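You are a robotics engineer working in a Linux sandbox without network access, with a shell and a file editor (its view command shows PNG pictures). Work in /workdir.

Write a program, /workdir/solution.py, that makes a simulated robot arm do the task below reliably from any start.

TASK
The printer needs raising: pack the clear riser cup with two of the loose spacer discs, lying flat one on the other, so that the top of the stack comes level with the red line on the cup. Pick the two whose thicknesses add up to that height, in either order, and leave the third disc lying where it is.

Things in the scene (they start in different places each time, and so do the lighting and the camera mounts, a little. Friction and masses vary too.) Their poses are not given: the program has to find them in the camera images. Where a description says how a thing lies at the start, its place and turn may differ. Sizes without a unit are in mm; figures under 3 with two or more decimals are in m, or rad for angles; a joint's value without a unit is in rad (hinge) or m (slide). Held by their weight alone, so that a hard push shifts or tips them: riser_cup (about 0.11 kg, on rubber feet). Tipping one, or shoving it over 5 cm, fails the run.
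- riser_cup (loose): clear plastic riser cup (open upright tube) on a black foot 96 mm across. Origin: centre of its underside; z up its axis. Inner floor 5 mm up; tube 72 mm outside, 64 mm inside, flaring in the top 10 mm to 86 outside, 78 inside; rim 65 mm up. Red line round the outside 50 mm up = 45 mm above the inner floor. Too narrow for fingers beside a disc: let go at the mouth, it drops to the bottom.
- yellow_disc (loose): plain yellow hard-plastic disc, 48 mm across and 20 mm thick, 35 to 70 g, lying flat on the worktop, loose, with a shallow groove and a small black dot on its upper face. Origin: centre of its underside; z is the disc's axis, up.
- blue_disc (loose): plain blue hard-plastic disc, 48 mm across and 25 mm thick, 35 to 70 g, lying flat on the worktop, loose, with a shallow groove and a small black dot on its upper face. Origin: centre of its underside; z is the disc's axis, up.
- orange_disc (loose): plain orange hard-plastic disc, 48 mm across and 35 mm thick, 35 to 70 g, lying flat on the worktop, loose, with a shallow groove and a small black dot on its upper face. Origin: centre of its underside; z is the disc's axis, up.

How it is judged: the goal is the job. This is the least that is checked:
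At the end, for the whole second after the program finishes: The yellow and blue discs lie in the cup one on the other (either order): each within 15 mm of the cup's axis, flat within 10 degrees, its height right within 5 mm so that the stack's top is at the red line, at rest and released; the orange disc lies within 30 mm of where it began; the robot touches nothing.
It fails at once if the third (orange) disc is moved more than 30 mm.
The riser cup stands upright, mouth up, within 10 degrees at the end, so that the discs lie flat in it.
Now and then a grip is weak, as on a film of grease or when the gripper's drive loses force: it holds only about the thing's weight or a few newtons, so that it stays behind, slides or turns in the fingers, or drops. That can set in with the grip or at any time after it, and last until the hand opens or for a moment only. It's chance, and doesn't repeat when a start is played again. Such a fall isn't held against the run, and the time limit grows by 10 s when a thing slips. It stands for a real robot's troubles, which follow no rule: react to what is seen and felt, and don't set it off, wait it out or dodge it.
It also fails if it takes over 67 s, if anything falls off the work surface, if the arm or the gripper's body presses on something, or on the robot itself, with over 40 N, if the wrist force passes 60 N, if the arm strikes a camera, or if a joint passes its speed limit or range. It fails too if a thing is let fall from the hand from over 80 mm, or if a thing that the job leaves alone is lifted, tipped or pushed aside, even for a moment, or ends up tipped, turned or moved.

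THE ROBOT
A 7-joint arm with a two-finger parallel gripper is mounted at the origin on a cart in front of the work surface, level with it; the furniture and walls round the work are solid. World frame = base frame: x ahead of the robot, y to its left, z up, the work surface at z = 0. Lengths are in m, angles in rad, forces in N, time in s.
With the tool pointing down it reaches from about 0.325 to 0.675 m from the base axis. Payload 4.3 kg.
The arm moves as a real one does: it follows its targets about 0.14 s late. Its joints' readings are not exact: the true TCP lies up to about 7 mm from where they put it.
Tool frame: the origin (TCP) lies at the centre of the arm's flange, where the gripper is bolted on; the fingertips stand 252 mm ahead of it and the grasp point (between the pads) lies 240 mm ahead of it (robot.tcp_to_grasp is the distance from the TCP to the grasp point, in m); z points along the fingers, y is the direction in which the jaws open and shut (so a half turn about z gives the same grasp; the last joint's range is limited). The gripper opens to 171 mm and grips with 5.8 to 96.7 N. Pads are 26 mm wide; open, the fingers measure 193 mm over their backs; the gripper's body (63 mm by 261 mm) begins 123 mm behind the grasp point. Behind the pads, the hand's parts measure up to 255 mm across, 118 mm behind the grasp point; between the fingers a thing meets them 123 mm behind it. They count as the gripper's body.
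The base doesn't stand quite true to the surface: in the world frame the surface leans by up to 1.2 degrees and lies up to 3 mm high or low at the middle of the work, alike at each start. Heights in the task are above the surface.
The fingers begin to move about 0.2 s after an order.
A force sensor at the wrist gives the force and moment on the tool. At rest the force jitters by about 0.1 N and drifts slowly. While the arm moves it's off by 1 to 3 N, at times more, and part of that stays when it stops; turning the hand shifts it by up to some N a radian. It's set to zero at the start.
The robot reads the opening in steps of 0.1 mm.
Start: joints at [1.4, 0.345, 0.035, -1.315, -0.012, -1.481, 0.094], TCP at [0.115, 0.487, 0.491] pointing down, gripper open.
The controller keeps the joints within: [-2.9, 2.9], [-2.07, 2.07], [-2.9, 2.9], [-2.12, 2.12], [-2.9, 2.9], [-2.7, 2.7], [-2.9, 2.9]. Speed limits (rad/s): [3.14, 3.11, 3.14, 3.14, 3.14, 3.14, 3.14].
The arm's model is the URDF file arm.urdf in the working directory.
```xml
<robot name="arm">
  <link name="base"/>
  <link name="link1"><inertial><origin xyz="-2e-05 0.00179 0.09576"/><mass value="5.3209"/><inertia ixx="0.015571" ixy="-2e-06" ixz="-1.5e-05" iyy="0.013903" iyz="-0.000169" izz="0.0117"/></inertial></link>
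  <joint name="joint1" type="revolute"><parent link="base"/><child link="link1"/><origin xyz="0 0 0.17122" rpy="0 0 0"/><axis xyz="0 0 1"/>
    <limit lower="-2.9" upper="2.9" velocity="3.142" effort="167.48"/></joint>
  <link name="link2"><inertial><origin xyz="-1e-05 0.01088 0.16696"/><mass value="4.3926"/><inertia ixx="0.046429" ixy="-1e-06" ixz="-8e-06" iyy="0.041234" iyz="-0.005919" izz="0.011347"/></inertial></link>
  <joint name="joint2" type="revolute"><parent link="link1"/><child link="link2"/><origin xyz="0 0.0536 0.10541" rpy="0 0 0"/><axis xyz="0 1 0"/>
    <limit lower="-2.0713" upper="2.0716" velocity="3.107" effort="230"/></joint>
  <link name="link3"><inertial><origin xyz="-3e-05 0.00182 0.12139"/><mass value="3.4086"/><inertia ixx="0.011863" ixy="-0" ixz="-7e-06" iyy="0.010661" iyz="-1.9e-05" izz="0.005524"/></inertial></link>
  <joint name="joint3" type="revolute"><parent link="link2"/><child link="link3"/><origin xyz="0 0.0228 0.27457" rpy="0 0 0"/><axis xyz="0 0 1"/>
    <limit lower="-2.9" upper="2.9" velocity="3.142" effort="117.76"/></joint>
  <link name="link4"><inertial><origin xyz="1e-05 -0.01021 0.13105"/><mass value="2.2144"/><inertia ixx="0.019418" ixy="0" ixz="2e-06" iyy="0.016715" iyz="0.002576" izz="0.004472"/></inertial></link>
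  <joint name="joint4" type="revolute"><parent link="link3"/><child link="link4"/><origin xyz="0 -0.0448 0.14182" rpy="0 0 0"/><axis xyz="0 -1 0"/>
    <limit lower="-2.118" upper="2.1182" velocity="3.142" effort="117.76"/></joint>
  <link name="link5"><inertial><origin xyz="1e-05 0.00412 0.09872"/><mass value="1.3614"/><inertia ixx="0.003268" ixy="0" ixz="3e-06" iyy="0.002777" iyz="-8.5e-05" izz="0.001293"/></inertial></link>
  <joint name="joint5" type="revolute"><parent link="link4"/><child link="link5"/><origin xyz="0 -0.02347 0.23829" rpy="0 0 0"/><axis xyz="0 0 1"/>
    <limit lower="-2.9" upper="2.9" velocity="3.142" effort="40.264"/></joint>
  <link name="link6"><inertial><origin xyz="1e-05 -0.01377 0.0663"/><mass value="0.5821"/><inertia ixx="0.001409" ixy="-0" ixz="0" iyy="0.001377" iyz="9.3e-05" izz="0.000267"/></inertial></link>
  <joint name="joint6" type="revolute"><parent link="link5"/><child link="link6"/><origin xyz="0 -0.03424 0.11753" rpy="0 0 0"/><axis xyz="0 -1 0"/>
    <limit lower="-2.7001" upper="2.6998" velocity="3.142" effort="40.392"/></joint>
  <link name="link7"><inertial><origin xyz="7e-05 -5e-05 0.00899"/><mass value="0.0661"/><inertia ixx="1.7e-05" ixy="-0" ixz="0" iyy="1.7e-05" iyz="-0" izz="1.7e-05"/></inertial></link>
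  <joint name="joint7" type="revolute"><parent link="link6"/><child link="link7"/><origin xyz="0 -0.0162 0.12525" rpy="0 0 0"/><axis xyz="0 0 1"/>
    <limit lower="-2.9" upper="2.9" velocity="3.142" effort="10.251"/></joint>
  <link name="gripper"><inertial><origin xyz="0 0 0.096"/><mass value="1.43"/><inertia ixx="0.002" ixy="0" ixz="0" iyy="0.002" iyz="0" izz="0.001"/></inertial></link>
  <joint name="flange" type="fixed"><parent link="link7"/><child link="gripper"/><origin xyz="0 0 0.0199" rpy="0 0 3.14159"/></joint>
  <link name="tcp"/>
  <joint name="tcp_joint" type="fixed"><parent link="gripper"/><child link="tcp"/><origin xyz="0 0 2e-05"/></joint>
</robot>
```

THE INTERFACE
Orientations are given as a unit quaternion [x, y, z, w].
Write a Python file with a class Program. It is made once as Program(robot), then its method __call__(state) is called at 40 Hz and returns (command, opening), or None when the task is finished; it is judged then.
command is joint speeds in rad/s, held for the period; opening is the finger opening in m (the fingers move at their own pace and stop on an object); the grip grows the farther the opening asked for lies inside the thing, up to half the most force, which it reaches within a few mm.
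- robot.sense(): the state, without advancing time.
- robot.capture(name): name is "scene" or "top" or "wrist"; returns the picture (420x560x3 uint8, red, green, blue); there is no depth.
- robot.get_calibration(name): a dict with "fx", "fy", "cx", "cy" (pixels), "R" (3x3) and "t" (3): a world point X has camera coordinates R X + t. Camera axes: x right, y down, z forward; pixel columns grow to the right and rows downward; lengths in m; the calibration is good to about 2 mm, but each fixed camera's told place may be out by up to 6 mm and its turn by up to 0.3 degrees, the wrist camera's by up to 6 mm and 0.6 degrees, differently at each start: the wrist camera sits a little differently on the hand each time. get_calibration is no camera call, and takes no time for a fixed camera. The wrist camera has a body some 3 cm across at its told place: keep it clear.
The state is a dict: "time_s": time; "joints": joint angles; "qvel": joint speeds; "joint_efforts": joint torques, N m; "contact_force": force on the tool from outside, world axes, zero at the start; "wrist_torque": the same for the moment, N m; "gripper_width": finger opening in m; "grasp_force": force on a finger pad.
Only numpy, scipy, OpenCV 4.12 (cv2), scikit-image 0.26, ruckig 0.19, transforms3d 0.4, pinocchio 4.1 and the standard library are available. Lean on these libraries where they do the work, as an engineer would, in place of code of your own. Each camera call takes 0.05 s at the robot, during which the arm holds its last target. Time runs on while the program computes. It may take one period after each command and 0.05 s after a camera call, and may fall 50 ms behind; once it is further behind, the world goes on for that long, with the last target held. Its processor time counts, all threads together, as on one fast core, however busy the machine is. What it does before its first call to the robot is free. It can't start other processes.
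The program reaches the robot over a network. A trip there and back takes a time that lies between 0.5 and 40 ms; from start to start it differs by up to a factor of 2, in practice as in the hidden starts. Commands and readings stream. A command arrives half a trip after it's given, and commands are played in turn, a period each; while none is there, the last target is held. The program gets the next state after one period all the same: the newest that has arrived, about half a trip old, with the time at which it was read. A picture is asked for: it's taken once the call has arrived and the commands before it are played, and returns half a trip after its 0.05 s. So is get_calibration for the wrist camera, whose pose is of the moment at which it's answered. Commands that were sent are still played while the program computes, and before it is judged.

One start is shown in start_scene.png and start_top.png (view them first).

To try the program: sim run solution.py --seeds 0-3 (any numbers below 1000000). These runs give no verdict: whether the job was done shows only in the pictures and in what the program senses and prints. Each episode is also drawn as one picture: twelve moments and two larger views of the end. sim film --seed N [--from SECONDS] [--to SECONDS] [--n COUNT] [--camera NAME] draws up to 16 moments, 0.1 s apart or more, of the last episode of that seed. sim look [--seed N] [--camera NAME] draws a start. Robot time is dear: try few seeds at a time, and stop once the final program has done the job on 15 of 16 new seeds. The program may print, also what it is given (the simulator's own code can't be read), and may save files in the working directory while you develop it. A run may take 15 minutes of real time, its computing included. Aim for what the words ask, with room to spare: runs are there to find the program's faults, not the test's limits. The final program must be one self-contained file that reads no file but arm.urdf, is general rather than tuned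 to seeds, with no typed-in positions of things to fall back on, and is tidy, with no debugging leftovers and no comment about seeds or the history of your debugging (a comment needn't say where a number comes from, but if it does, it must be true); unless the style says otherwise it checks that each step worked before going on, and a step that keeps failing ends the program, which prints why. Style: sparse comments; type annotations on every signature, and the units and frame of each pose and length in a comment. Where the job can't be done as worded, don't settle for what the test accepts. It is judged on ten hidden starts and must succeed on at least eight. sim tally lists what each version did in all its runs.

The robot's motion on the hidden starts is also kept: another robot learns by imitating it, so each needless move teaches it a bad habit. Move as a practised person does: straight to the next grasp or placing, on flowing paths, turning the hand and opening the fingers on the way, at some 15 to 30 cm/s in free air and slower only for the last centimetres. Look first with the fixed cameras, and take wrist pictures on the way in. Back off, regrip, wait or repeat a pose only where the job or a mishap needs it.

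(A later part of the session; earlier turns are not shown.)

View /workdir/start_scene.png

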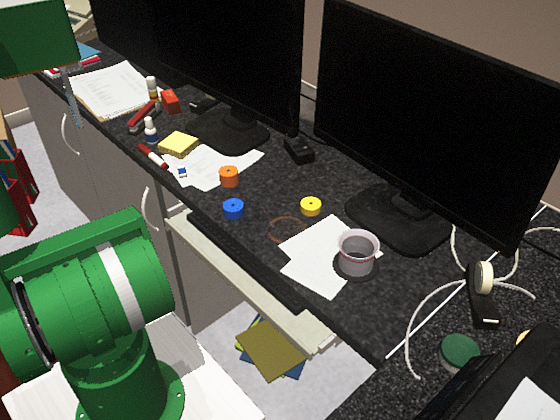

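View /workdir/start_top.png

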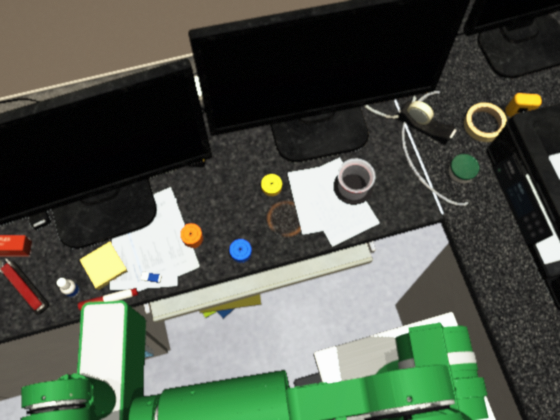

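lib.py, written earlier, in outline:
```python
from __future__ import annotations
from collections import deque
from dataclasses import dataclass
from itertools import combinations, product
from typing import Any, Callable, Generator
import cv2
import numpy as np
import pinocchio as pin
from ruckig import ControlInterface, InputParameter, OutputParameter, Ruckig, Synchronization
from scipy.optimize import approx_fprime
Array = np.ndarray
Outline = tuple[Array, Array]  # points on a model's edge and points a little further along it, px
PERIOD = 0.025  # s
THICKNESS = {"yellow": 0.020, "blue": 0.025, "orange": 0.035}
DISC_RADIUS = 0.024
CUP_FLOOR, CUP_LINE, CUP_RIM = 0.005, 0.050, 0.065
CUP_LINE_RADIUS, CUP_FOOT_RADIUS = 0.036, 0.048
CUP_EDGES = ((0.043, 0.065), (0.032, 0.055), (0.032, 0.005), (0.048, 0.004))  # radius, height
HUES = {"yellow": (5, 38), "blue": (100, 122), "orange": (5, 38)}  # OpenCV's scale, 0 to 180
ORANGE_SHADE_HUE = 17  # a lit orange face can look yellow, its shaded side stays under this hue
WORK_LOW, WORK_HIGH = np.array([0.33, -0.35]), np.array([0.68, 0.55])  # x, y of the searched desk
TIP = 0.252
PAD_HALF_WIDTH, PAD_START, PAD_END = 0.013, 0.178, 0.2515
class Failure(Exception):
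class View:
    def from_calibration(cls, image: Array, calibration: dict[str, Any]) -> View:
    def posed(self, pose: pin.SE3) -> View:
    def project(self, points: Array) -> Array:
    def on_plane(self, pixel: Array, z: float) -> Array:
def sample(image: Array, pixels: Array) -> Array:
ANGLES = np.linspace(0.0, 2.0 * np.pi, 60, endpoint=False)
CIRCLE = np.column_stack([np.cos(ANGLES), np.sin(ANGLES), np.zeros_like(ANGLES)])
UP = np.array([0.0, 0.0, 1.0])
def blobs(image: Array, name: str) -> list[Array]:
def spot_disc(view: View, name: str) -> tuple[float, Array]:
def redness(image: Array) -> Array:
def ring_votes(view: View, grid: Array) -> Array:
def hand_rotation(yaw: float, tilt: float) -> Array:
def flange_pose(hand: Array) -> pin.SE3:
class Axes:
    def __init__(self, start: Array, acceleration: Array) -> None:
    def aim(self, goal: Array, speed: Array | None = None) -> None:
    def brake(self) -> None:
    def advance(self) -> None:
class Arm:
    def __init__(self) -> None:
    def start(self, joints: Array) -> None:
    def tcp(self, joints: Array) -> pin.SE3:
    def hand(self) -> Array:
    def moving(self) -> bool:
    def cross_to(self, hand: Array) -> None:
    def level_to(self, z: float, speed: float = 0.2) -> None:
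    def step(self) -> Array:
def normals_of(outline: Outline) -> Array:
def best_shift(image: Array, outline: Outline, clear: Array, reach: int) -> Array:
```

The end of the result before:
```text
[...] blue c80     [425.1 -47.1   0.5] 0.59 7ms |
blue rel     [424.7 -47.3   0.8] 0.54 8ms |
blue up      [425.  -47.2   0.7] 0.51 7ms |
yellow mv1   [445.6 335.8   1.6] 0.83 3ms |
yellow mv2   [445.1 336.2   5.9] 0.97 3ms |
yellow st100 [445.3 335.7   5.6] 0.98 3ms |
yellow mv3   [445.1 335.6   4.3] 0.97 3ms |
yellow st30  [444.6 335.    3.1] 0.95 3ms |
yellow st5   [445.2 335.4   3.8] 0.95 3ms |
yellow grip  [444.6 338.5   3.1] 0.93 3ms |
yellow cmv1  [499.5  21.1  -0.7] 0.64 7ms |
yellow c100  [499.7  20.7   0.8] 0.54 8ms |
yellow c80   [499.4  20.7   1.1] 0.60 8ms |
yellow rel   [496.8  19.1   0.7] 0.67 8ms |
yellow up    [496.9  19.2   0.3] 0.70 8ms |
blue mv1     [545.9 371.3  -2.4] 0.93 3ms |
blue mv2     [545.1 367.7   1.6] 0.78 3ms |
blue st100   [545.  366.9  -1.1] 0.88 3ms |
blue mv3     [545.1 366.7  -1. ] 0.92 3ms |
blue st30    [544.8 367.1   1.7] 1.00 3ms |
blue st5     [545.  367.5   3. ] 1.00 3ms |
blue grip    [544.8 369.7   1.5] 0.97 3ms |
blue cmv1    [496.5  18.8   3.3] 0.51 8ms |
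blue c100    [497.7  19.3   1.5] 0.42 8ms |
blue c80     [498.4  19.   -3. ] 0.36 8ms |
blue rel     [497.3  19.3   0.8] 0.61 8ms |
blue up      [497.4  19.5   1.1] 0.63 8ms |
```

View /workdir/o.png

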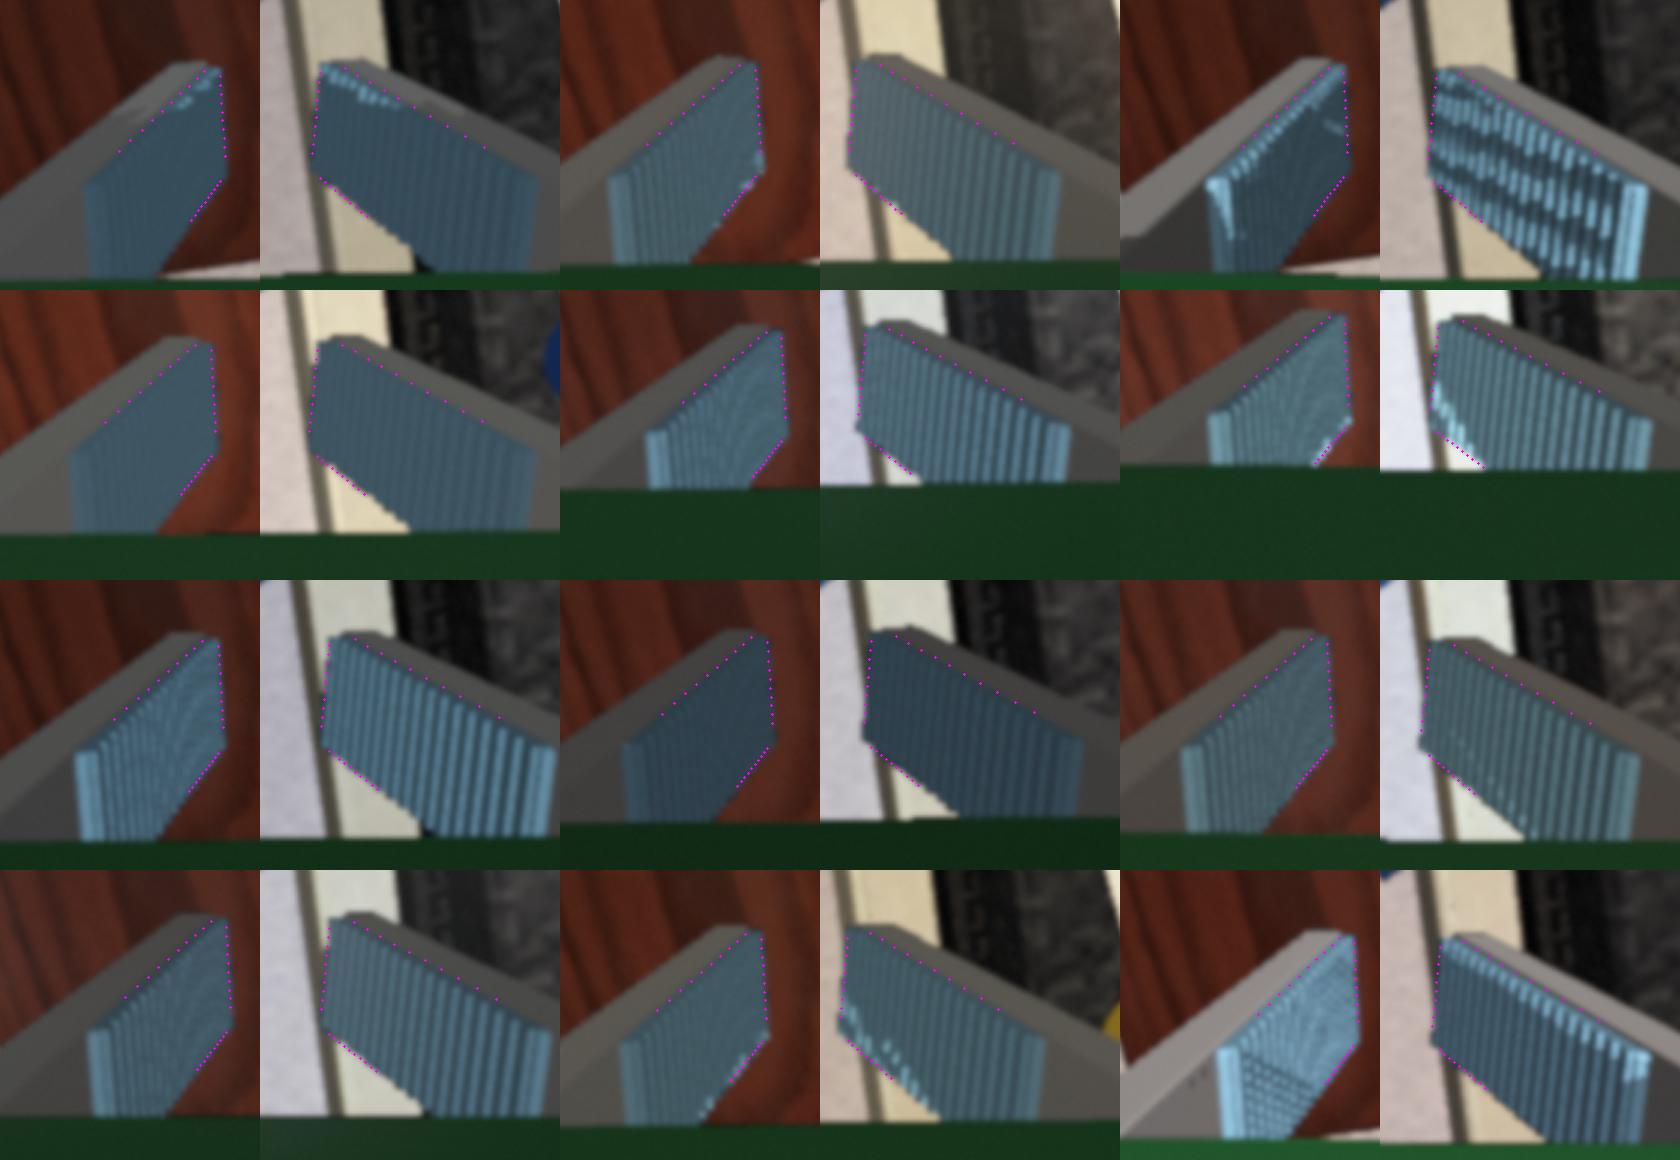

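```bash
cd /workdir; cat > t4.py <<'E'
from lib import *
import pickle
np.set_printoptions(precision=1,suppress=True,linewidth=170)
arm=Arm();T=[]
for k,cup in(('84768',(.4248,-.050)),('97248',(.497,.0193))):
    log,pics=pickle.load(open(f'data/ex_{k}.pkl','rb'))
    F=np.array([l[0]['contact_force'] for l in log]);idx=[i for i in range(4,len(log)-4) if np.abs(F[i-1:i+3,2]).max()>3 or abs(F[i,1])>4]
    for i in idx: print(round(log[i][0]['time_s'],2),F[i],(arm.tcp(log[i][0]['joints']).act(TIP*UP)*1e3),round(log[i][2][2]*1e3,1))
    for tag,n,im,cal,t0,st in pics:
        if n!='wrist': continue
        v=View.from_calibration(im,cal)
        if tag=='start': m,_=find_mount(v.posed(arm.tcp(st['joints']).actInv(v.pose)),st['gripper_width']);continue
        if tag in('yellow up','yellow c100'):
            v=v.posed(arm.tcp(st['joints'])*m);k=5
            a=cv2.resize(im,None,fx=k,fy=k,interpolation=cv2.INTER_CUBIC)
            for p in cup_outline(v,np.r_[cup,0.0005])[0]: cv2.circle(a,tuple(((p+.5)*k-.5).round().astype(int).tolist()),1,(255,0,255),-1)
            T.append(a[160*k:310*k,220*k:390*k])
cv2.imwrite('o.png',np.vstack([np.hstack(T[:2]),np.hstack(T[2:])])[...,::-1])
E
python t4.py
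```

View /workdir/o.png

```text
2.05 [ 5.4 -4.1  0.4] [473.7 339.8 102. ] 100.0
2.08 [ 3.8 -4.2 -0. ] [476.8 338.8 101.9] 100.0
2.35 [ 3.8 -4.   0.5] [497.6 330.5 101.1] 100.0
2.38 [ 3.4 -4.1  0.4] [497.9 330.2 100.9] 100.0
3.0 [ 3.3 -4.1  0.6] [499.1 329.2 100.5] 96.2
3.33 [ 3.7 -4.1 -0.8] [500.1 329.2  76.5] 58.3
3.36 [ 3.  -4.5 -0.8] [499.6 328.9  73.5] 54.2
3.38 [ 2.8 -4.1 -0.1] [499.3 328.6  70.7] 50.2
3.41 [ 2.5 -4.2  1.1] [499.4 328.7  68.1] 46.5
3.56 [ 3.6 -4.4  0.2] [499.9 329.   48.8] 32.2
3.71 [ 3.2 -4.1 -0.4] [499.1 328.3  33.5] 30.0
3.78 [ 3.3 -4.1  0.1] [499.2 328.4  31. ] 30.0
4.13 [ 3.4 -4.   0.9] [499.6 328.7  30.5] 30.0
4.16 [ 3.3 -4.1  0.7] [499.6 328.7  30.5] 30.0
4.68 [ 3.1 -4.2  1.1] [499.8 328.9  28.7] 25.5
6.06 [ 3.5 -3.7  0.8] [499.4 329.   11.5] 9.0
6.08 [ 3.2 -3.6  1.7] [499.4 328.9  11.2] 8.7
6.11 [ 1.8 -4.6  6.8] [499.4 329.   11. ] 8.5
6.13 [ 0.3 -5.  10.2] [499.5 329.   10.9] 8.2
6.16 [-0.5 -5.4 12.3] [499.5 329.1  10.8] 8.1
6.18 [-1.4 -5.9 14.2] [499.5 329.   10.8] 8.2
6.21 [-2.2 -6.3 16. ] [499.6 329.   10.8] 8.6
6.23 [-2.8 -6.6 17.6] [499.5 329.   10.7] 9.2
6.26 [-3.  -6.6 18.1] [499.6 329.   10.7] 10.0
6.28 [-3.2 -6.6 18. ] [499.5 329.   10.7] 11.0
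6.31 [-3.1 -6.6 18. ] [499.6 329.   10.7] 12.0
6.33 [-2.8 -6.7 18.1] [499.6 329.   10.7] 13.0
6.36 [-2.9 -6.6 18. ] [499.5 329.1  10.7] 14.0
6.38 [-3.  -6.6 18. ] [499.5 329.1  10.7] 14.8
6.41 [-2.9 -6.5 18.1] [499.5 329.1  10.7] 15.4
6.43 [-3.  -6.7 18.2] [499.6 329.   10.7] 15.8
6.46 [-1.6 -5.6 17.3] [499.5 329.   10.7] 15.9
6.48 [ 0.3 -3.8 15.4] [499.5 329.   10.7] 16.0
6.51 [ 1.9 -2.8 11.2] [499.4 329.   10.8] 16.0
6.53 [ 3.4 -1.9  8.2] [499.4 328.8  10.9] 16.0
6.56 [ 4.3 -1.4  6. ] [499.3 328.9  11. ] 16.0
6.58 [ 5.1 -0.7  5.2] [499.3 328.8  11.1] 16.0
6.61 [ 5.4 -0.5  4.5] [499.3 328.7  11.1] 16.0
6.63 [ 5.6 -0.4  4.8] [499.2 328.7  11.1] 16.0
6.66 [ 5.8 -0.6  4. ] [499.1 328.6  11.1] 16.0
6.68 [ 5.6 -1.8  3.1] [498.8 328.3  11.1] 16.0
6.71 [ 4.6 -2.5  2.3] [498.5 327.8  11.2] 16.0
6.81 [ 3.2 -4.2  0.3] [497.3 326.7  12. ] 16.0
7.47 [ 3.5 -4.1  1.5] [499.5 328.6  16.6] 16.0
7.52 [ 3.7 -4.1  1.7] [499.5 328.6  16.6] 16.0
7.57 [ 3.7 -4.2  2.2] [499.5 328.6  16.6] 16.0
7.59 [ 3.7 -4.2  2.3] [499.5 328.6  16.6] 16.0
7.62 [ 3.4 -4.1  1.2] [499.5 328.7  16.6] 16.0
8.34 [ 3.  -4.1 -0. ] [498.9 328.3  33.8] 60.0
8.37 [ 3.  -4.5 -0.9] [499.  328.4  37.6] 64.7
8.44 [ 2.7 -4.  -0.2] [499.3 328.6  50.6] 78.2
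8.62 [ 3.4 -4.6  0.5] [500.1 329.   82.2] 97.4
8.64 [ 3.2 -4.7  0.8] [500.2 329.   85.9] 98.5
8.67 [ 3.4 -4.3  0.6] [500.2 329.1  89.2] 99.2
8.97 [ 3.2 -4.2  0.3] [499.4 328.4 100.6] 100.0
9.64 [ 4.6 -4.6  0.5] [475.2 219.7 101.1] 100.0
9.67 [ 3.6 -4.1  0.8] [473.9 213.1 101.1] 100.0
10.29 [ 3.3 -4.1  0.4] [442.3  41.2 101.5] 100.0
10.32 [ 3.2 -4.3  0. ] [441.1  34.2 101.6] 100.0
10.4 [ 2.4 -5.9  0.4] [437.1  12.5 101.7] 100.0
10.43 [ 3.2 -5.9  0.4] [436.1   7.5 101.7] 100.0
10.45 [ 2.9 -4.1 -0.2] [435.4   3.5 101.8] 100.0
10.6 [ 3.8 -4.2  0.3] [430.9 -20.1 101.6] 100.0
10.62 [ 3.7 -4.7  0.3] [430.1 -24.2 101.6] 100.0
10.65 [ 3.6 -4.9  0.6] [429.4 -28.  101.6] 100.0
10.68 [ 3.4 -4.8  0.9] [428.8 -31.5 101.6] 100.0
10.7 [ 3.8 -5.   0.7] [428.2 -34.6 101.6] 100.0
10.72 [ 3.4 -5.   0.3] [427.7 -37.2 101.6] 100.0
10.75 [ 3.  -4.9  0.6] [427.3 -39.5 101.6] 100.0
10.78 [ 2.6 -4.8  0.3] [426.9 -41.3 101.5] 100.0
10.8 [ 2.8 -4.8  0.2] [426.7 -42.9 101.5] 100.0
10.82 [ 3.2 -4.9  0.1] [426.5 -44.1 101.4] 100.0
10.85 [ 3.1 -4.5 -0.2] [426.4 -45.1 101.3] 100.0
10.88 [ 3.2 -4.3  0.1] [426.2 -45.9 101.2] 100.0
10.9 [ 3.5 -4.   0.1] [426.1 -46.4 101.2] 100.0
11.68 [ 3.3 -4.2  1.3] [426.7 -49.2  98.6] 85.8
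11.7 [ 3.3 -4.2  1. ] [426.8 -49.2  97.4] 84.2
11.72 [ 3.5 -4.   1.2] [426.8 -49.1  95.8] 82.8
11.75 [ 3.6 -4.3  0.7] [426.7 -49.1  94.1] 81.7
11.85 [ 3.1 -4.1  0.1] [425.8 -49.   86.4] 80.0
11.88 [ 3.  -4.1 -0.6] [425.6 -49.   84.9] 80.0
11.93 [ 3.4 -4.  -0.3] [425.2 -49.   82.5] 80.0
11.97 [ 3.5 -4.1 -0.5] [425.1 -49.   81.2] 80.0
13.83 [ 2.9 -4.1  1.2] [424.3 -48.8  94.4] 100.0
14.47 [ 3.2 -4.5  0.7] [425.4 -49.1 100.2] 100.0
14.49 [ 3.2 -4.6  0.6] [425.5 -48.7 100.3] 100.0
14.52 [ 3.1 -4.5  0.8] [425.6 -48.  100.3] 100.0
14.54 [ 3.2 -5.   0.5] [425.9 -46.7 100.4] 100.0
14.57 [ 3.2 -5.2  0.9] [426.2 -45.1 100.5] 100.0
14.59 [ 2.5 -4.7  0.2] [426.8 -42.9 100.7] 100.0
14.62 [ 2.6 -5.   0.5] [427.9 -40.3 101. ] 100.0
14.64 [ 2.8 -5.1  0.2] [429.3 -37.4 101.3] 100.0
14.67 [ 2.8 -5.   0.7] [431.1 -34.  101.8] 100.0
14.69 [ 2.9 -4.9  0.9] [433.1 -30.2 102.4] 100.0
14.72 [ 2.9 -5.3  1. ] [435.2 -26.1 102.8] 100.0
14.74 [ 2.8 -5.   0.8] [437.5 -21.6 103.2] 100.0
14.77 [ 3.1 -4.2  1.9] [439.8 -16.7 103.6] 100.0
14.79 [ 3.1 -4.6  1.4] [442.3 -11.5 103.8] 100.0
14.82 [ 2.7 -4.   1.5] [444.9  -6.  103.9] 100.0
14.87 [ 2.7 -4.5 -0.2] [450.2   5.6 104.1] 100.0
14.89 [ 2.8 -4.7  0.5] [452.9  11.6 104.1] 100.0
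14.92 [ 3.1 -4.7  0.2] [455.7  17.7 104.2] 100.0
14.94 [ 2.6 -4.5  0.9] [458.5  23.8 104.2] 100.0
15.02 [ 2.6 -4.7  0.1] [466.9  42.4 104.3] 100.0
15.28 [ 2.8 -5.   0.6] [491.2  98.6 104.2] 100.0
15.3 [ 2.3 -5.1  0.7] [493.5 103.  104.3] 100.0
15.32 [ 2.1 -4.6  0.5] [496.  108.  104.6] 100.0
15.35 [ 3.3 -5.2  0.7] [498.7 113.4 104.8] 100.0
15.38 [ 3.7 -4.9  1.5] [501.5 119.1 105. ] 100.0
15.4 [ 3.4 -4.4  1.9] [504.4 125.1 105.1] 100.0
15.43 [ 4.1 -4.1  1.6] [507.3 131.2 105.2] 100.0
15.75 [ 3.9 -4.   1.2] [532.5 191.8 103.9] 100.0
16.73 [ 3.5 -3.2  2.5] [539.5 209.6  99.7] 82.9
16.76 [ 3.6 -3.2  2.9] [540.3 210.1  98.9] 79.1
16.78 [ 3.6 -3.4  3. ] [540.7 210.5  97.4] 75.1
16.81 [ 3.7 -3.2  3.1] [540.8 210.6  95.3] 71.0
16.83 [ 3.7 -3.4  2.7] [540.7 210.6  92.6] 66.8
16.86 [ 3.6 -4.1  2.6] [540.3 210.5  89.3] 62.5
16.93 [ 4.  -4.1  0.3] [539.3 210.1  78.1] 58.3
16.96 [ 2.9 -4.1  0.4] [538.8 210.   74.8] 54.2
17.01 [ 3.2 -4.4  1.8] [538.3 209.8  69. ] 46.5
17.03 [ 2.9 -4.   2.6] [538.3 209.9  66.1] 43.1
17.06 [ 3.5 -4.2  2.4] [538.5 210.1  63.1] 40.0
17.08 [ 3.6 -4.1  2.6] [538.5 210.4  59.7] 37.4
17.23 [ 3.5 -4.1  0.6] [537.6 210.7  39.7] 30.2
17.36 [ 2.9 -4.   0.5] [536.6 210.5  31.4] 30.0
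19.02 [ 3.4 -4.2  1.3] [537.3 208.1  19.3] 16.8
19.64 [ 3.2 -3.3  1.5] [537.2 208.3  11.8] 9.3
19.67 [ 2.9 -3.5  2. ] [537.2 208.3  11.5] 9.0
19.69 [ 1.8 -4.1  6. ] [537.2 208.3  11.2] 8.8
19.72 [-0.6 -4.3 10.4] [537.3 208.4  11.1] 8.5
19.74 [-2.6 -4.6 13.8] [537.4 208.4  11. ] 8.4
19.77 [-3.9 -4.7 16.7] [537.4 208.4  10.9] 8.5
19.79 [-5.6 -4.8 19.2] [537.5 208.4  10.8] 8.9
19.82 [-6.6 -5.2 21.3] [537.5 208.4  10.7] 9.5
19.84 [-6.9 -5.  21.8] [537.5 208.4  10.7] 10.3
19.87 [-6.9 -5.3 21.8] [537.5 208.3  10.7] 11.3
19.89 [-6.9 -5.  21.8] [537.5 208.3  10.7] 12.3
19.92 [-6.8 -5.1 21.6] [537.5 208.4  10.7] 13.3
19.94 [-6.9 -4.9 21.6] [537.4 208.4  10.7] 14.2
19.97 [-6.7 -5.2 21.8] [537.5 208.4  10.7] 15.0
19.99 [-6.2 -5.  21.5] [537.5 208.4  10.7] 15.6
20.02 [-5.3 -4.7 20.6] [537.5 208.3  10.7] 16.0
20.04 [-2.1 -3.1 15.6] [537.5 208.3  10.8] 16.2
20.07 [ 1.1 -1.2  9.9] [537.5 208.3  10.9] 16.2
20.09 [ 3.1 -0.1  6.1] [537.4 208.2  11.1] 16.2
20.12 [ 4.4 -0.8  4.4] [537.3 208.   11.3] 16.2
20.14 [ 4.6 -2.6  3.6] [537.  207.7  11.4] 16.2
20.17 [ 4.9 -2.7  3.5] [536.7 207.4  11.5] 16.2
20.19 [ 4.9 -2.8  3.4] [536.2 207.   11.5] 16.2
20.22 [ 3.9 -3.2  2.4] [535.7 206.7  11.5] 16.2
20.64 [ 3.5 -4.   1.2] [537.  207.7  16.3] 16.2
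21.07 [ 3.3 -3.7  0.8] [537.2 207.9  16.8] 16.2
21.09 [ 3.4 -3.7  0.8] [537.2 207.9  16.8] 16.2
21.12 [ 3.2 -3.1  3.1] [537.3 208.   16.9] 16.2
21.14 [ 3.  -3.6  2.4] [537.4 208.   16.9] 16.2
21.88 [ 3.2 -4.  -0.3] [536.5 207.   27.3] 50.7
22.07 [ 3.3 -4.1  1.2] [537.2 207.7  59.9] 85.9
22.1 [ 3.3 -4.1  1.8] [537.3 207.8  64.7] 89.1
22.12 [ 3.2 -4.2  1.4] [537.4 208.   69.3] 91.8
23.05 [ 2.4 -4.3  2.1] [504.1 151.  101.1] 100.0
23.07 [ 2.5 -4.7  1.8] [502.1 144.7 101.1] 100.0
23.12 [ 2.7 -4.4  1.7] [497.7 131.7 101.1] 100.0
23.15 [ 2.8 -4.3  1.3] [495.6 125.2 101.2] 100.0
23.18 [ 1.7 -4.5  0.6] [493.4 118.8 101.2] 100.0
23.2 [ 1.9 -4.8  1.1] [491.3 112.3 101.2] 100.0
23.23 [ 2.  -4.7  0.9] [489.1 105.9 101.2] 100.0
23.25 [ 2.8 -5.4  1.3] [487.   99.4 101.2] 100.0
23.27 [ 2.6 -5.4  0.9] [484.9  92.9 101.3] 100.0
23.3 [ 2.8 -5.5  1.7] [482.7  86.5 101.2] 100.0
23.32 [ 2.6 -5.2  1. ] [480.5  80.  101.3] 100.0
23.35 [ 3.  -5.2  1. ] [478.3  73.5 101.3] 100.0
23.38 [ 3.  -5.4  0.9] [476.2  67.1 101.2] 100.0
23.4 [ 2.6 -5.8  1.3] [474.   60.6 101.2] 100.0
23.43 [ 2.7 -5.5  1.4] [471.9  54.1 101.2] 100.0
23.45 [ 1.9 -6.   1.2] [469.8  47.7 101.3] 100.0
23.48 [ 2.5 -6.8  0.7] [467.6  41.3 101.3] 100.0
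23.5 [ 2.2 -4.9  0.2] [465.4  34.8 101.3] 100.0
23.57 [ 2.7 -8.1  0.8] [459.1  16.1 101.3] 100.0
23.6 [ 2.4 -8.   1.2] [457.4  11.1 101.3] 100.0
23.62 [ 2.8 -7.   1.2] [455.9   6.8 101.4] 100.0
23.65 [ 1.8 -6.7  0.5] [454.5   3.  101.3] 100.0
23.68 [ 0.8 -6.   0.9] [453.1  -0.9 101.3] 100.0
23.7 [ 1.4 -6.1  1.1] [451.5  -5.1 101.3] 100.0
23.73 [ 2.1 -6.4  1.4] [449.6  -9.3 101.2] 100.0
23.75 [ 1.7 -6.4  1.2] [447.6 -13.7 101.2] 100.0
23.77 [ 2.3 -6.3  1.7] [445.6 -18.  101.1] 100.0
23.8 [ 2.8 -6.8  0.7] [443.4 -22.1 101.1] 100.0
23.82 [ 3.1 -7.5  1.3] [441.2 -25.9 101. ] 100.0
23.85 [ 2.2 -7.2  1.2] [439.2 -29.3 101. ] 100.0
23.88 [ 1.7 -7.8  1.4] [437.1 -32.4 101. ] 100.0
23.9 [ 1.9 -7.3  0.8] [435.2 -35.1 101. ] 100.0
23.93 [ 1.9 -8.1  0.7] [433.5 -37.5 101. ] 100.0
23.95 [ 2.2 -7.9  0.7] [431.9 -39.6 101. ] 100.0
23.98 [ 1.6 -8.3  0.8] [430.6 -41.4 101.1] 100.0
24.0 [ 0.9 -7.9  1. ] [429.5 -42.8 101.1] 100.0
24.02 [ 1.  -7.2  0.7] [428.7 -44.  101.1] 100.0
24.05 [ 1.1 -7.1  0.7] [428.  -44.9 101. ] 100.0
24.07 [ 1.5 -7.   0.3] [427.5 -45.5 101. ] 100.0
24.1 [ 1.5 -7.2  0.9] [427.2 -46.  101. ] 100.0
24.12 [ 1.8 -7.2  0.8] [427.  -46.4 100.9] 100.0
24.15 [ 1.6 -7.1  1.2] [426.8 -46.6 100.8] 100.0
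24.18 [ 1.6 -7.   1. ] [426.6 -46.9 100.8] 100.0
24.2 [ 1.8 -7.1  0.9] [426.5 -47.  100.7] 100.0
24.23 [ 1.9 -7.   1.3] [426.4 -47.2 100.7] 100.0
24.25 [ 1.9 -6.9  1.1] [426.3 -47.4 100.7] 100.0
24.27 [ 1.8 -7.1  1. ] [426.2 -47.5 100.7] 100.0
24.3 [ 1.8 -7.1  1. ] [426.1 -47.7 100.6] 100.0
24.32 [ 1.7 -7.1  1.3] [426.  -47.8 100.6] 100.0
24.35 [ 1.8 -7.   1. ] [425.9 -48.  100.6] 100.0
24.38 [ 1.6 -7.   0.9] [425.9 -48.  100.6] 100.0
24.4 [ 1.7 -7.1  0.9] [425.8 -48.2 100.6] 100.0
24.43 [ 1.8 -7.2  1.2] [425.8 -48.3 100.6] 100.0
24.45 [ 1.7 -7.2  0.9] [425.8 -48.3 100.6] 100.0
24.48 [ 1.5 -7.1  1. ] [425.7 -48.4 100.5] 100.0
24.5 [ 1.6 -7.3  0.9] [425.7 -48.5 100.5] 100.0
24.58 [ 1.8 -7.1  1. ] [425.6 -48.6 100.5] 99.9
24.61 [ 1.9 -6.9  1.1] [425.6 -48.7 100.5] 99.7
24.63 [ 1.6 -6.9  0.8] [425.5 -48.7 100.5] 99.3
24.66 [ 1.7 -6.8  0.9] [425.5 -48.8 100.5] 98.6
24.68 [ 1.7 -6.8  1.1] [425.5 -48.8 100.5] 97.6
24.71 [ 1.7 -7.1  1. ] [425.4 -48.9 100.4] 96.3
24.73 [ 1.5 -7.   1.2] [425.3 -49.  100.4] 94.8
24.76 [ 1.5 -6.8  1. ] [425.  -49.1 100.2] 93.1
24.78 [ 1.5 -6.8  1.2] [424.7 -49.4 100. ] 91.3
24.81 [ 0.6 -7.2  1.3] [424.1 -49.8  99.7] 89.4
24.83 [ 1.  -7.1  1.7] [424.1 -49.9  99.2] 87.6
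24.86 [ 1.7 -7.1  1.7] [424.4 -49.8  98.5] 85.8
24.88 [ 1.7 -6.9  1.9] [424.8 -49.7  97.4] 84.2
24.91 [ 1.4 -6.8  1.6] [425.1 -49.5  95.9] 82.8
24.93 [ 1.6 -6.7  1.4] [425.3 -49.4  94.3] 81.7
24.96 [ 1.5 -6.7  1.1] [425.4 -49.3  92.4] 80.9
24.98 [ 1.5 -7.3  1.1] [425.3 -49.3  90.5] 80.4
25.01 [ 1.2 -7.5  0.8] [425.3 -49.3  88.6] 80.1
25.03 [ 1.8 -7.   0. ] [425.1 -49.3  86.8] 80.0
25.06 [ 1.8 -7.1  0.4] [425.  -49.3  85.2] 80.0
25.08 [ 1.5 -6.9 -0.2] [424.8 -49.3  83.8] 80.0
25.11 [ 1.4 -7.1 -0.2] [424.8 -49.2  82.8] 80.0
25.13 [ 1.5 -7.1  0.4] [424.7 -49.3  82. ] 80.0
25.16 [ 1.5 -7.4  0.7] [424.8 -49.3  81.4] 80.0
25.18 [ 1.5 -7.2  0.6] [424.9 -49.2  81.1] 80.0
25.21 [ 1.7 -7.   1. ] [425.1 -49.2  80.9] 80.0
25.23 [ 1.8 -7.4  0.8] [425.2 -49.1  80.8] 80.0
25.26 [ 1.6 -7.1  0.9] [425.3 -49.1  80.7] 80.0
25.28 [ 1.6 -7.3  1.1] [425.4 -49.1  80.7] 80.0
25.31 [ 1.7 -7.1  1.3] [425.5 -49.   80.8] 80.0
25.33 [ 1.5 -7.   0.9] [425.6 -49.   80.8] 80.0
25.36 [ 1.6 -7.   0.8] [425.6 -49.   80.8] 80.0
25.38 [ 1.5 -7.   0.8] [425.7 -49.   80.8] 80.0
25.41 [ 1.5 -6.8  0.9] [425.7 -49.   80.8] 80.0
25.43 [ 1.6 -7.   1.1] [425.7 -49.   80.8] 80.0
25.46 [ 1.2 -7.   0.8] [425.8 -48.9  80.8] 80.0
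25.48 [ 1.5 -7.   1.1] [425.8 -48.9  80.8] 80.0
25.51 [ 1.7 -7.2  1.1] [425.8 -48.9  80.8] 80.0
25.53 [ 1.4 -7.   1.1] [425.8 -48.9  80.8] 80.0
25.56 [ 1.5 -6.9  0.7] [425.8 -48.9  80.8] 80.0
25.58 [ 1.8 -7.   0.7] [425.8 -48.9  80.8] 80.0
25.61 [ 1.7 -7.1  1. ] [425.8 -48.9  80.8] 80.0
25.68 [ 1.5 -6.9  0.8] [425.9 -48.9  80.8] 80.0
25.71 [ 1.3 -7.1  0.9] [425.9 -48.9  80.8] 80.0
25.73 [ 1.6 -7.2  1.2] [425.8 -48.9  80.8] 80.0
25.76 [ 1.6 -7.   1. ] [425.8 -48.9  80.8] 80.0
25.78 [ 1.7 -6.9  1. ] [425.9 -48.9  80.8] 80.0
25.81 [ 1.6 -7.1  1. ] [425.9 -48.9  80.8] 80.0
25.83 [ 1.7 -7.2  1.1] [425.9 -48.9  80.8] 80.0
25.86 [ 1.5 -6.9  1.1] [425.9 -48.9  80.8] 80.0
25.88 [ 1.7 -7.1  1.4] [425.9 -48.8  80.8] 80.0
25.91 [ 1.4 -7.1  1.5] [425.9 -48.9  80.8] 80.0
25.93 [ 1.8 -7.3  1.6] [425.9 -48.9  80.8] 80.0
25.96 [ 1.4 -7.2  1.4] [425.9 -48.9  80.8] 80.0
25.98 [ 1.6 -7.   1.5] [425.9 -48.9  80.8] 80.0
26.01 [ 1.6 -7.2  1.4] [425.9 -48.9  80.8] 80.0
26.03 [ 1.6 -7.1  1.6] [425.8 -48.9  80.8] 80.0
26.06 [ 1.5 -7.2  1.7] [425.9 -48.9  80.8] 80.0
26.08 [ 1.5 -7.   1.4] [425.8 -48.9  80.7] 80.0
26.11 [ 1.7 -7.2  1.7] [425.9 -48.9  80.8] 80.0
26.13 [ 1.5 -7.1  1.2] [425.9 -48.9  80.7] 80.0
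26.16 [ 1.6 -7.3  1.2] [425.8 -48.9  80.7] 80.0
26.18 [ 1.5 -7.1  1.3] [425.8 -48.9  80.6] 80.0
26.21 [ 1.6 -7.2  1.4] [425.8 -48.9  80.6] 80.0
26.23 [ 1.6 -7.3  1.4] [425.8 -48.9  80.5] 80.0
26.26 [ 1.6 -7.1  1.4] [425.7 -48.9  80.5] 80.0
26.28 [ 1.5 -7.   1.4] [425.7 -49.   80.5] 80.0
26.31 [ 1.6 -7.3  1.2] [425.7 -48.9  80.5] 80.0
26.33 [ 2.  -7.1  1.6] [425.7 -48.9  80.5] 80.0
26.36 [ 1.5 -7.3  1.4] [425.6 -48.9  80.4] 80.0
26.38 [ 1.2 -7.4  1.3] [425.5 -49.   80.3] 80.0
26.41 [ 1.5 -7.2  1.2] [425.4 -49.   80.3] 80.0
26.43 [ 1.5 -7.2  1.3] [425.4 -49.   80.3] 80.0
26.46 [ 1.4 -7.   1.5] [425.3 -49.   80.3] 80.0
26.54 [ 1.6 -7.   1.5] [425.3 -49.   80.2] 80.1
26.57 [ 1.5 -7.2  1.5] [425.4 -49.   80.3] 80.3
26.59 [ 1.4 -7.3  1.5] [425.4 -49.   80.3] 80.7
26.62 [ 1.6 -7.2  1.3] [425.4 -49.   80.3] 81.4
26.64 [ 1.7 -7.3  1.3] [425.4 -49.   80.2] 82.4
26.67 [ 1.6 -7.2  1.3] [425.3 -49.   80.3] 83.7
26.69 [ 1.6 -7.1  1.5] [425.3 -49.   80.3] 85.2
26.72 [ 1.7 -7.1  1.4] [425.4 -49.   80.3] 86.9
26.74 [ 1.4 -7.1  1.4] [425.3 -49.   80.2] 88.7
26.77 [ 2.7 -6.8  1.2] [425.3 -49.1  80.3] 90.6
26.79 [ 1.1 -6.7 -0.1] [424.6 -49.4  80.4] 92.4
26.82 [ 1.  -7.5  0.3] [423.7 -50.1  80.9] 94.2
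26.84 [ 0.3 -7.4  0.4] [422.9 -50.5  81.8] 95.8
26.87 [ 0.3 -7.2  0.3] [422.6 -50.7  83.2] 97.2
26.89 [ 1.2 -6.7  0.5] [422.6 -50.7  84.9] 98.3
26.92 [ 1.4 -6.8  0.8] [422.8 -50.7  86.9] 99.1
26.94 [ 1.4 -6.8  1.4] [423.3 -50.5  89.1] 99.6
26.97 [ 1.3 -7.2  1.8] [423.8 -50.5  91.2] 99.9
26.99 [ 1.2 -7.3  1.8] [424.2 -50.4  93.2] 100.0
27.02 [ 1.8 -7.6  2.2] [424.6 -50.3  94.9] 100.0
27.04 [ 1.5 -7.4  2.4] [424.9 -50.2  96.4] 100.0
27.07 [ 2.  -7.2  1.9] [425.2 -50.1  97.7] 100.0
27.09 [ 2.  -7.2  1.7] [425.3 -50.1  98.5] 100.0
27.12 [ 2.  -6.9  1.5] [425.4 -50.   99.1] 100.0
27.14 [ 1.7 -7.3  1.5] [425.4 -50.   99.6] 100.0
5.83 [-3.7 -0.1 -0. ] [440.4 338.7  11.8] 9.3
5.85 [-4.2 -0.2  2.4] [440.4 338.8  11.4] 9.0
5.88 [-5.9 -1.3  7.6] [440.5 338.8  11.3] 8.8
5.9 [-7.2 -1.6 11.2] [440.5 338.8  11.2] 8.5
5.92 [-8.2 -2.2 13.3] [440.5 338.8  11.1] 8.4
5.95 [-9.1 -2.6 15.6] [440.5 338.9  11.1] 8.5
5.97 [-10.1  -3.1  18.1] [440.6 338.8  11. ] 8.9
6.0 [-10.9  -3.7  19.9] [440.6 338.9  11. ] 9.5
6.03 [-11.   -3.7  20.2] [440.6 338.8  11. ] 10.3
6.05 [-10.9  -3.5  20.5] [440.6 338.9  10.9] 11.3
6.08 [-11.   -3.7  20.5] [440.5 338.8  10.9] 12.3
6.1 [-11.   -3.6  20.7] [440.6 338.9  10.9] 13.3
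6.12 [-10.8  -3.6  20.4] [440.6 338.8  11. ] 14.3
6.15 [-11.   -3.6  20.5] [440.6 338.8  11. ] 15.1
6.17 [-11.   -3.6  20.4] [440.6 338.8  11. ] 15.7
6.2 [-10.9  -3.5  20.6] [440.6 338.8  11. ] 16.0
6.22 [-8.7 -1.4 18.8] [440.5 338.8  10.9] 16.2
6.25 [-6.8  0.4 13.7] [440.5 338.7  11. ] 16.3
6.28 [-5.   1.7  8.9] [440.5 338.7  11.1] 16.3
6.3 [-3.6  2.6  5.4] [440.4 338.7  11.3] 16.3
6.33 [-2.8  3.3  3.5] [440.4 338.6  11.4] 16.3
6.35 [-2.5  2.6  2.5] [440.3 338.5  11.5] 16.3
19.24 [-3.5  0.1 -0.5] [540.3 370.2  14. ] 11.4
19.27 [-4.  -0.6  1. ] [540.2 370.3  13.7] 11.1
19.29 [-4.9 -1.1  4.2] [540.2 370.3  13.4] 10.9
19.32 [-6.2 -1.7  7. ] [540.4 370.3  13.4] 10.6
19.34 [-7.6 -2.1  8.9] [540.4 370.3  13.3] 10.5
19.37 [-8.6 -2.8 10.9] [540.4 370.4  13.2] 10.6
19.39 [-9.3 -3.1 12.5] [540.5 370.3  13.2] 11.0
19.42 [-10.   -3.4  13.8] [540.5 370.3  13.1] 11.6
19.44 [-10.3  -3.3  14.2] [540.5 370.4  13.1] 12.4
19.47 [-10.2  -3.6  14.3] [540.5 370.4  13.1] 13.4
19.49 [-9.9 -3.5 14.2] [540.5 370.4  13.2] 14.4
19.52 [-10.1  -3.7  14.1] [540.4 370.4  13.1] 15.4
19.54 [-10.1  -3.8  14.2] [540.4 370.4  13.1] 16.4
19.57 [-10.1  -3.6  14.2] [540.4 370.4  13.1] 17.2
19.59 [-10.1  -3.7  14.1] [540.5 370.3  13.1] 17.8
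19.62 [-9.7 -3.4 14. ] [540.5 370.4  13.1] 18.2
19.64 [-8.8 -3.2 14. ] [540.5 370.4  13.1] 18.4
19.67 [-6.9 -1.  12.1] [540.4 370.3  13.2] 18.4
19.69 [-5.2  0.3  9. ] [540.4 370.3  13.3] 18.4
19.72 [-4.1  1.7  6.2] [540.4 370.2  13.4] 18.4
19.74 [-3.3  2.2  4.5] [540.3 370.1  13.5] 18.4
19.77 [-2.7  2.7  3.2] [540.3 370.1  13.6] 18.4
19.79 [-2.3  2.8  2.9] [540.3 370.   13.7] 18.4
```

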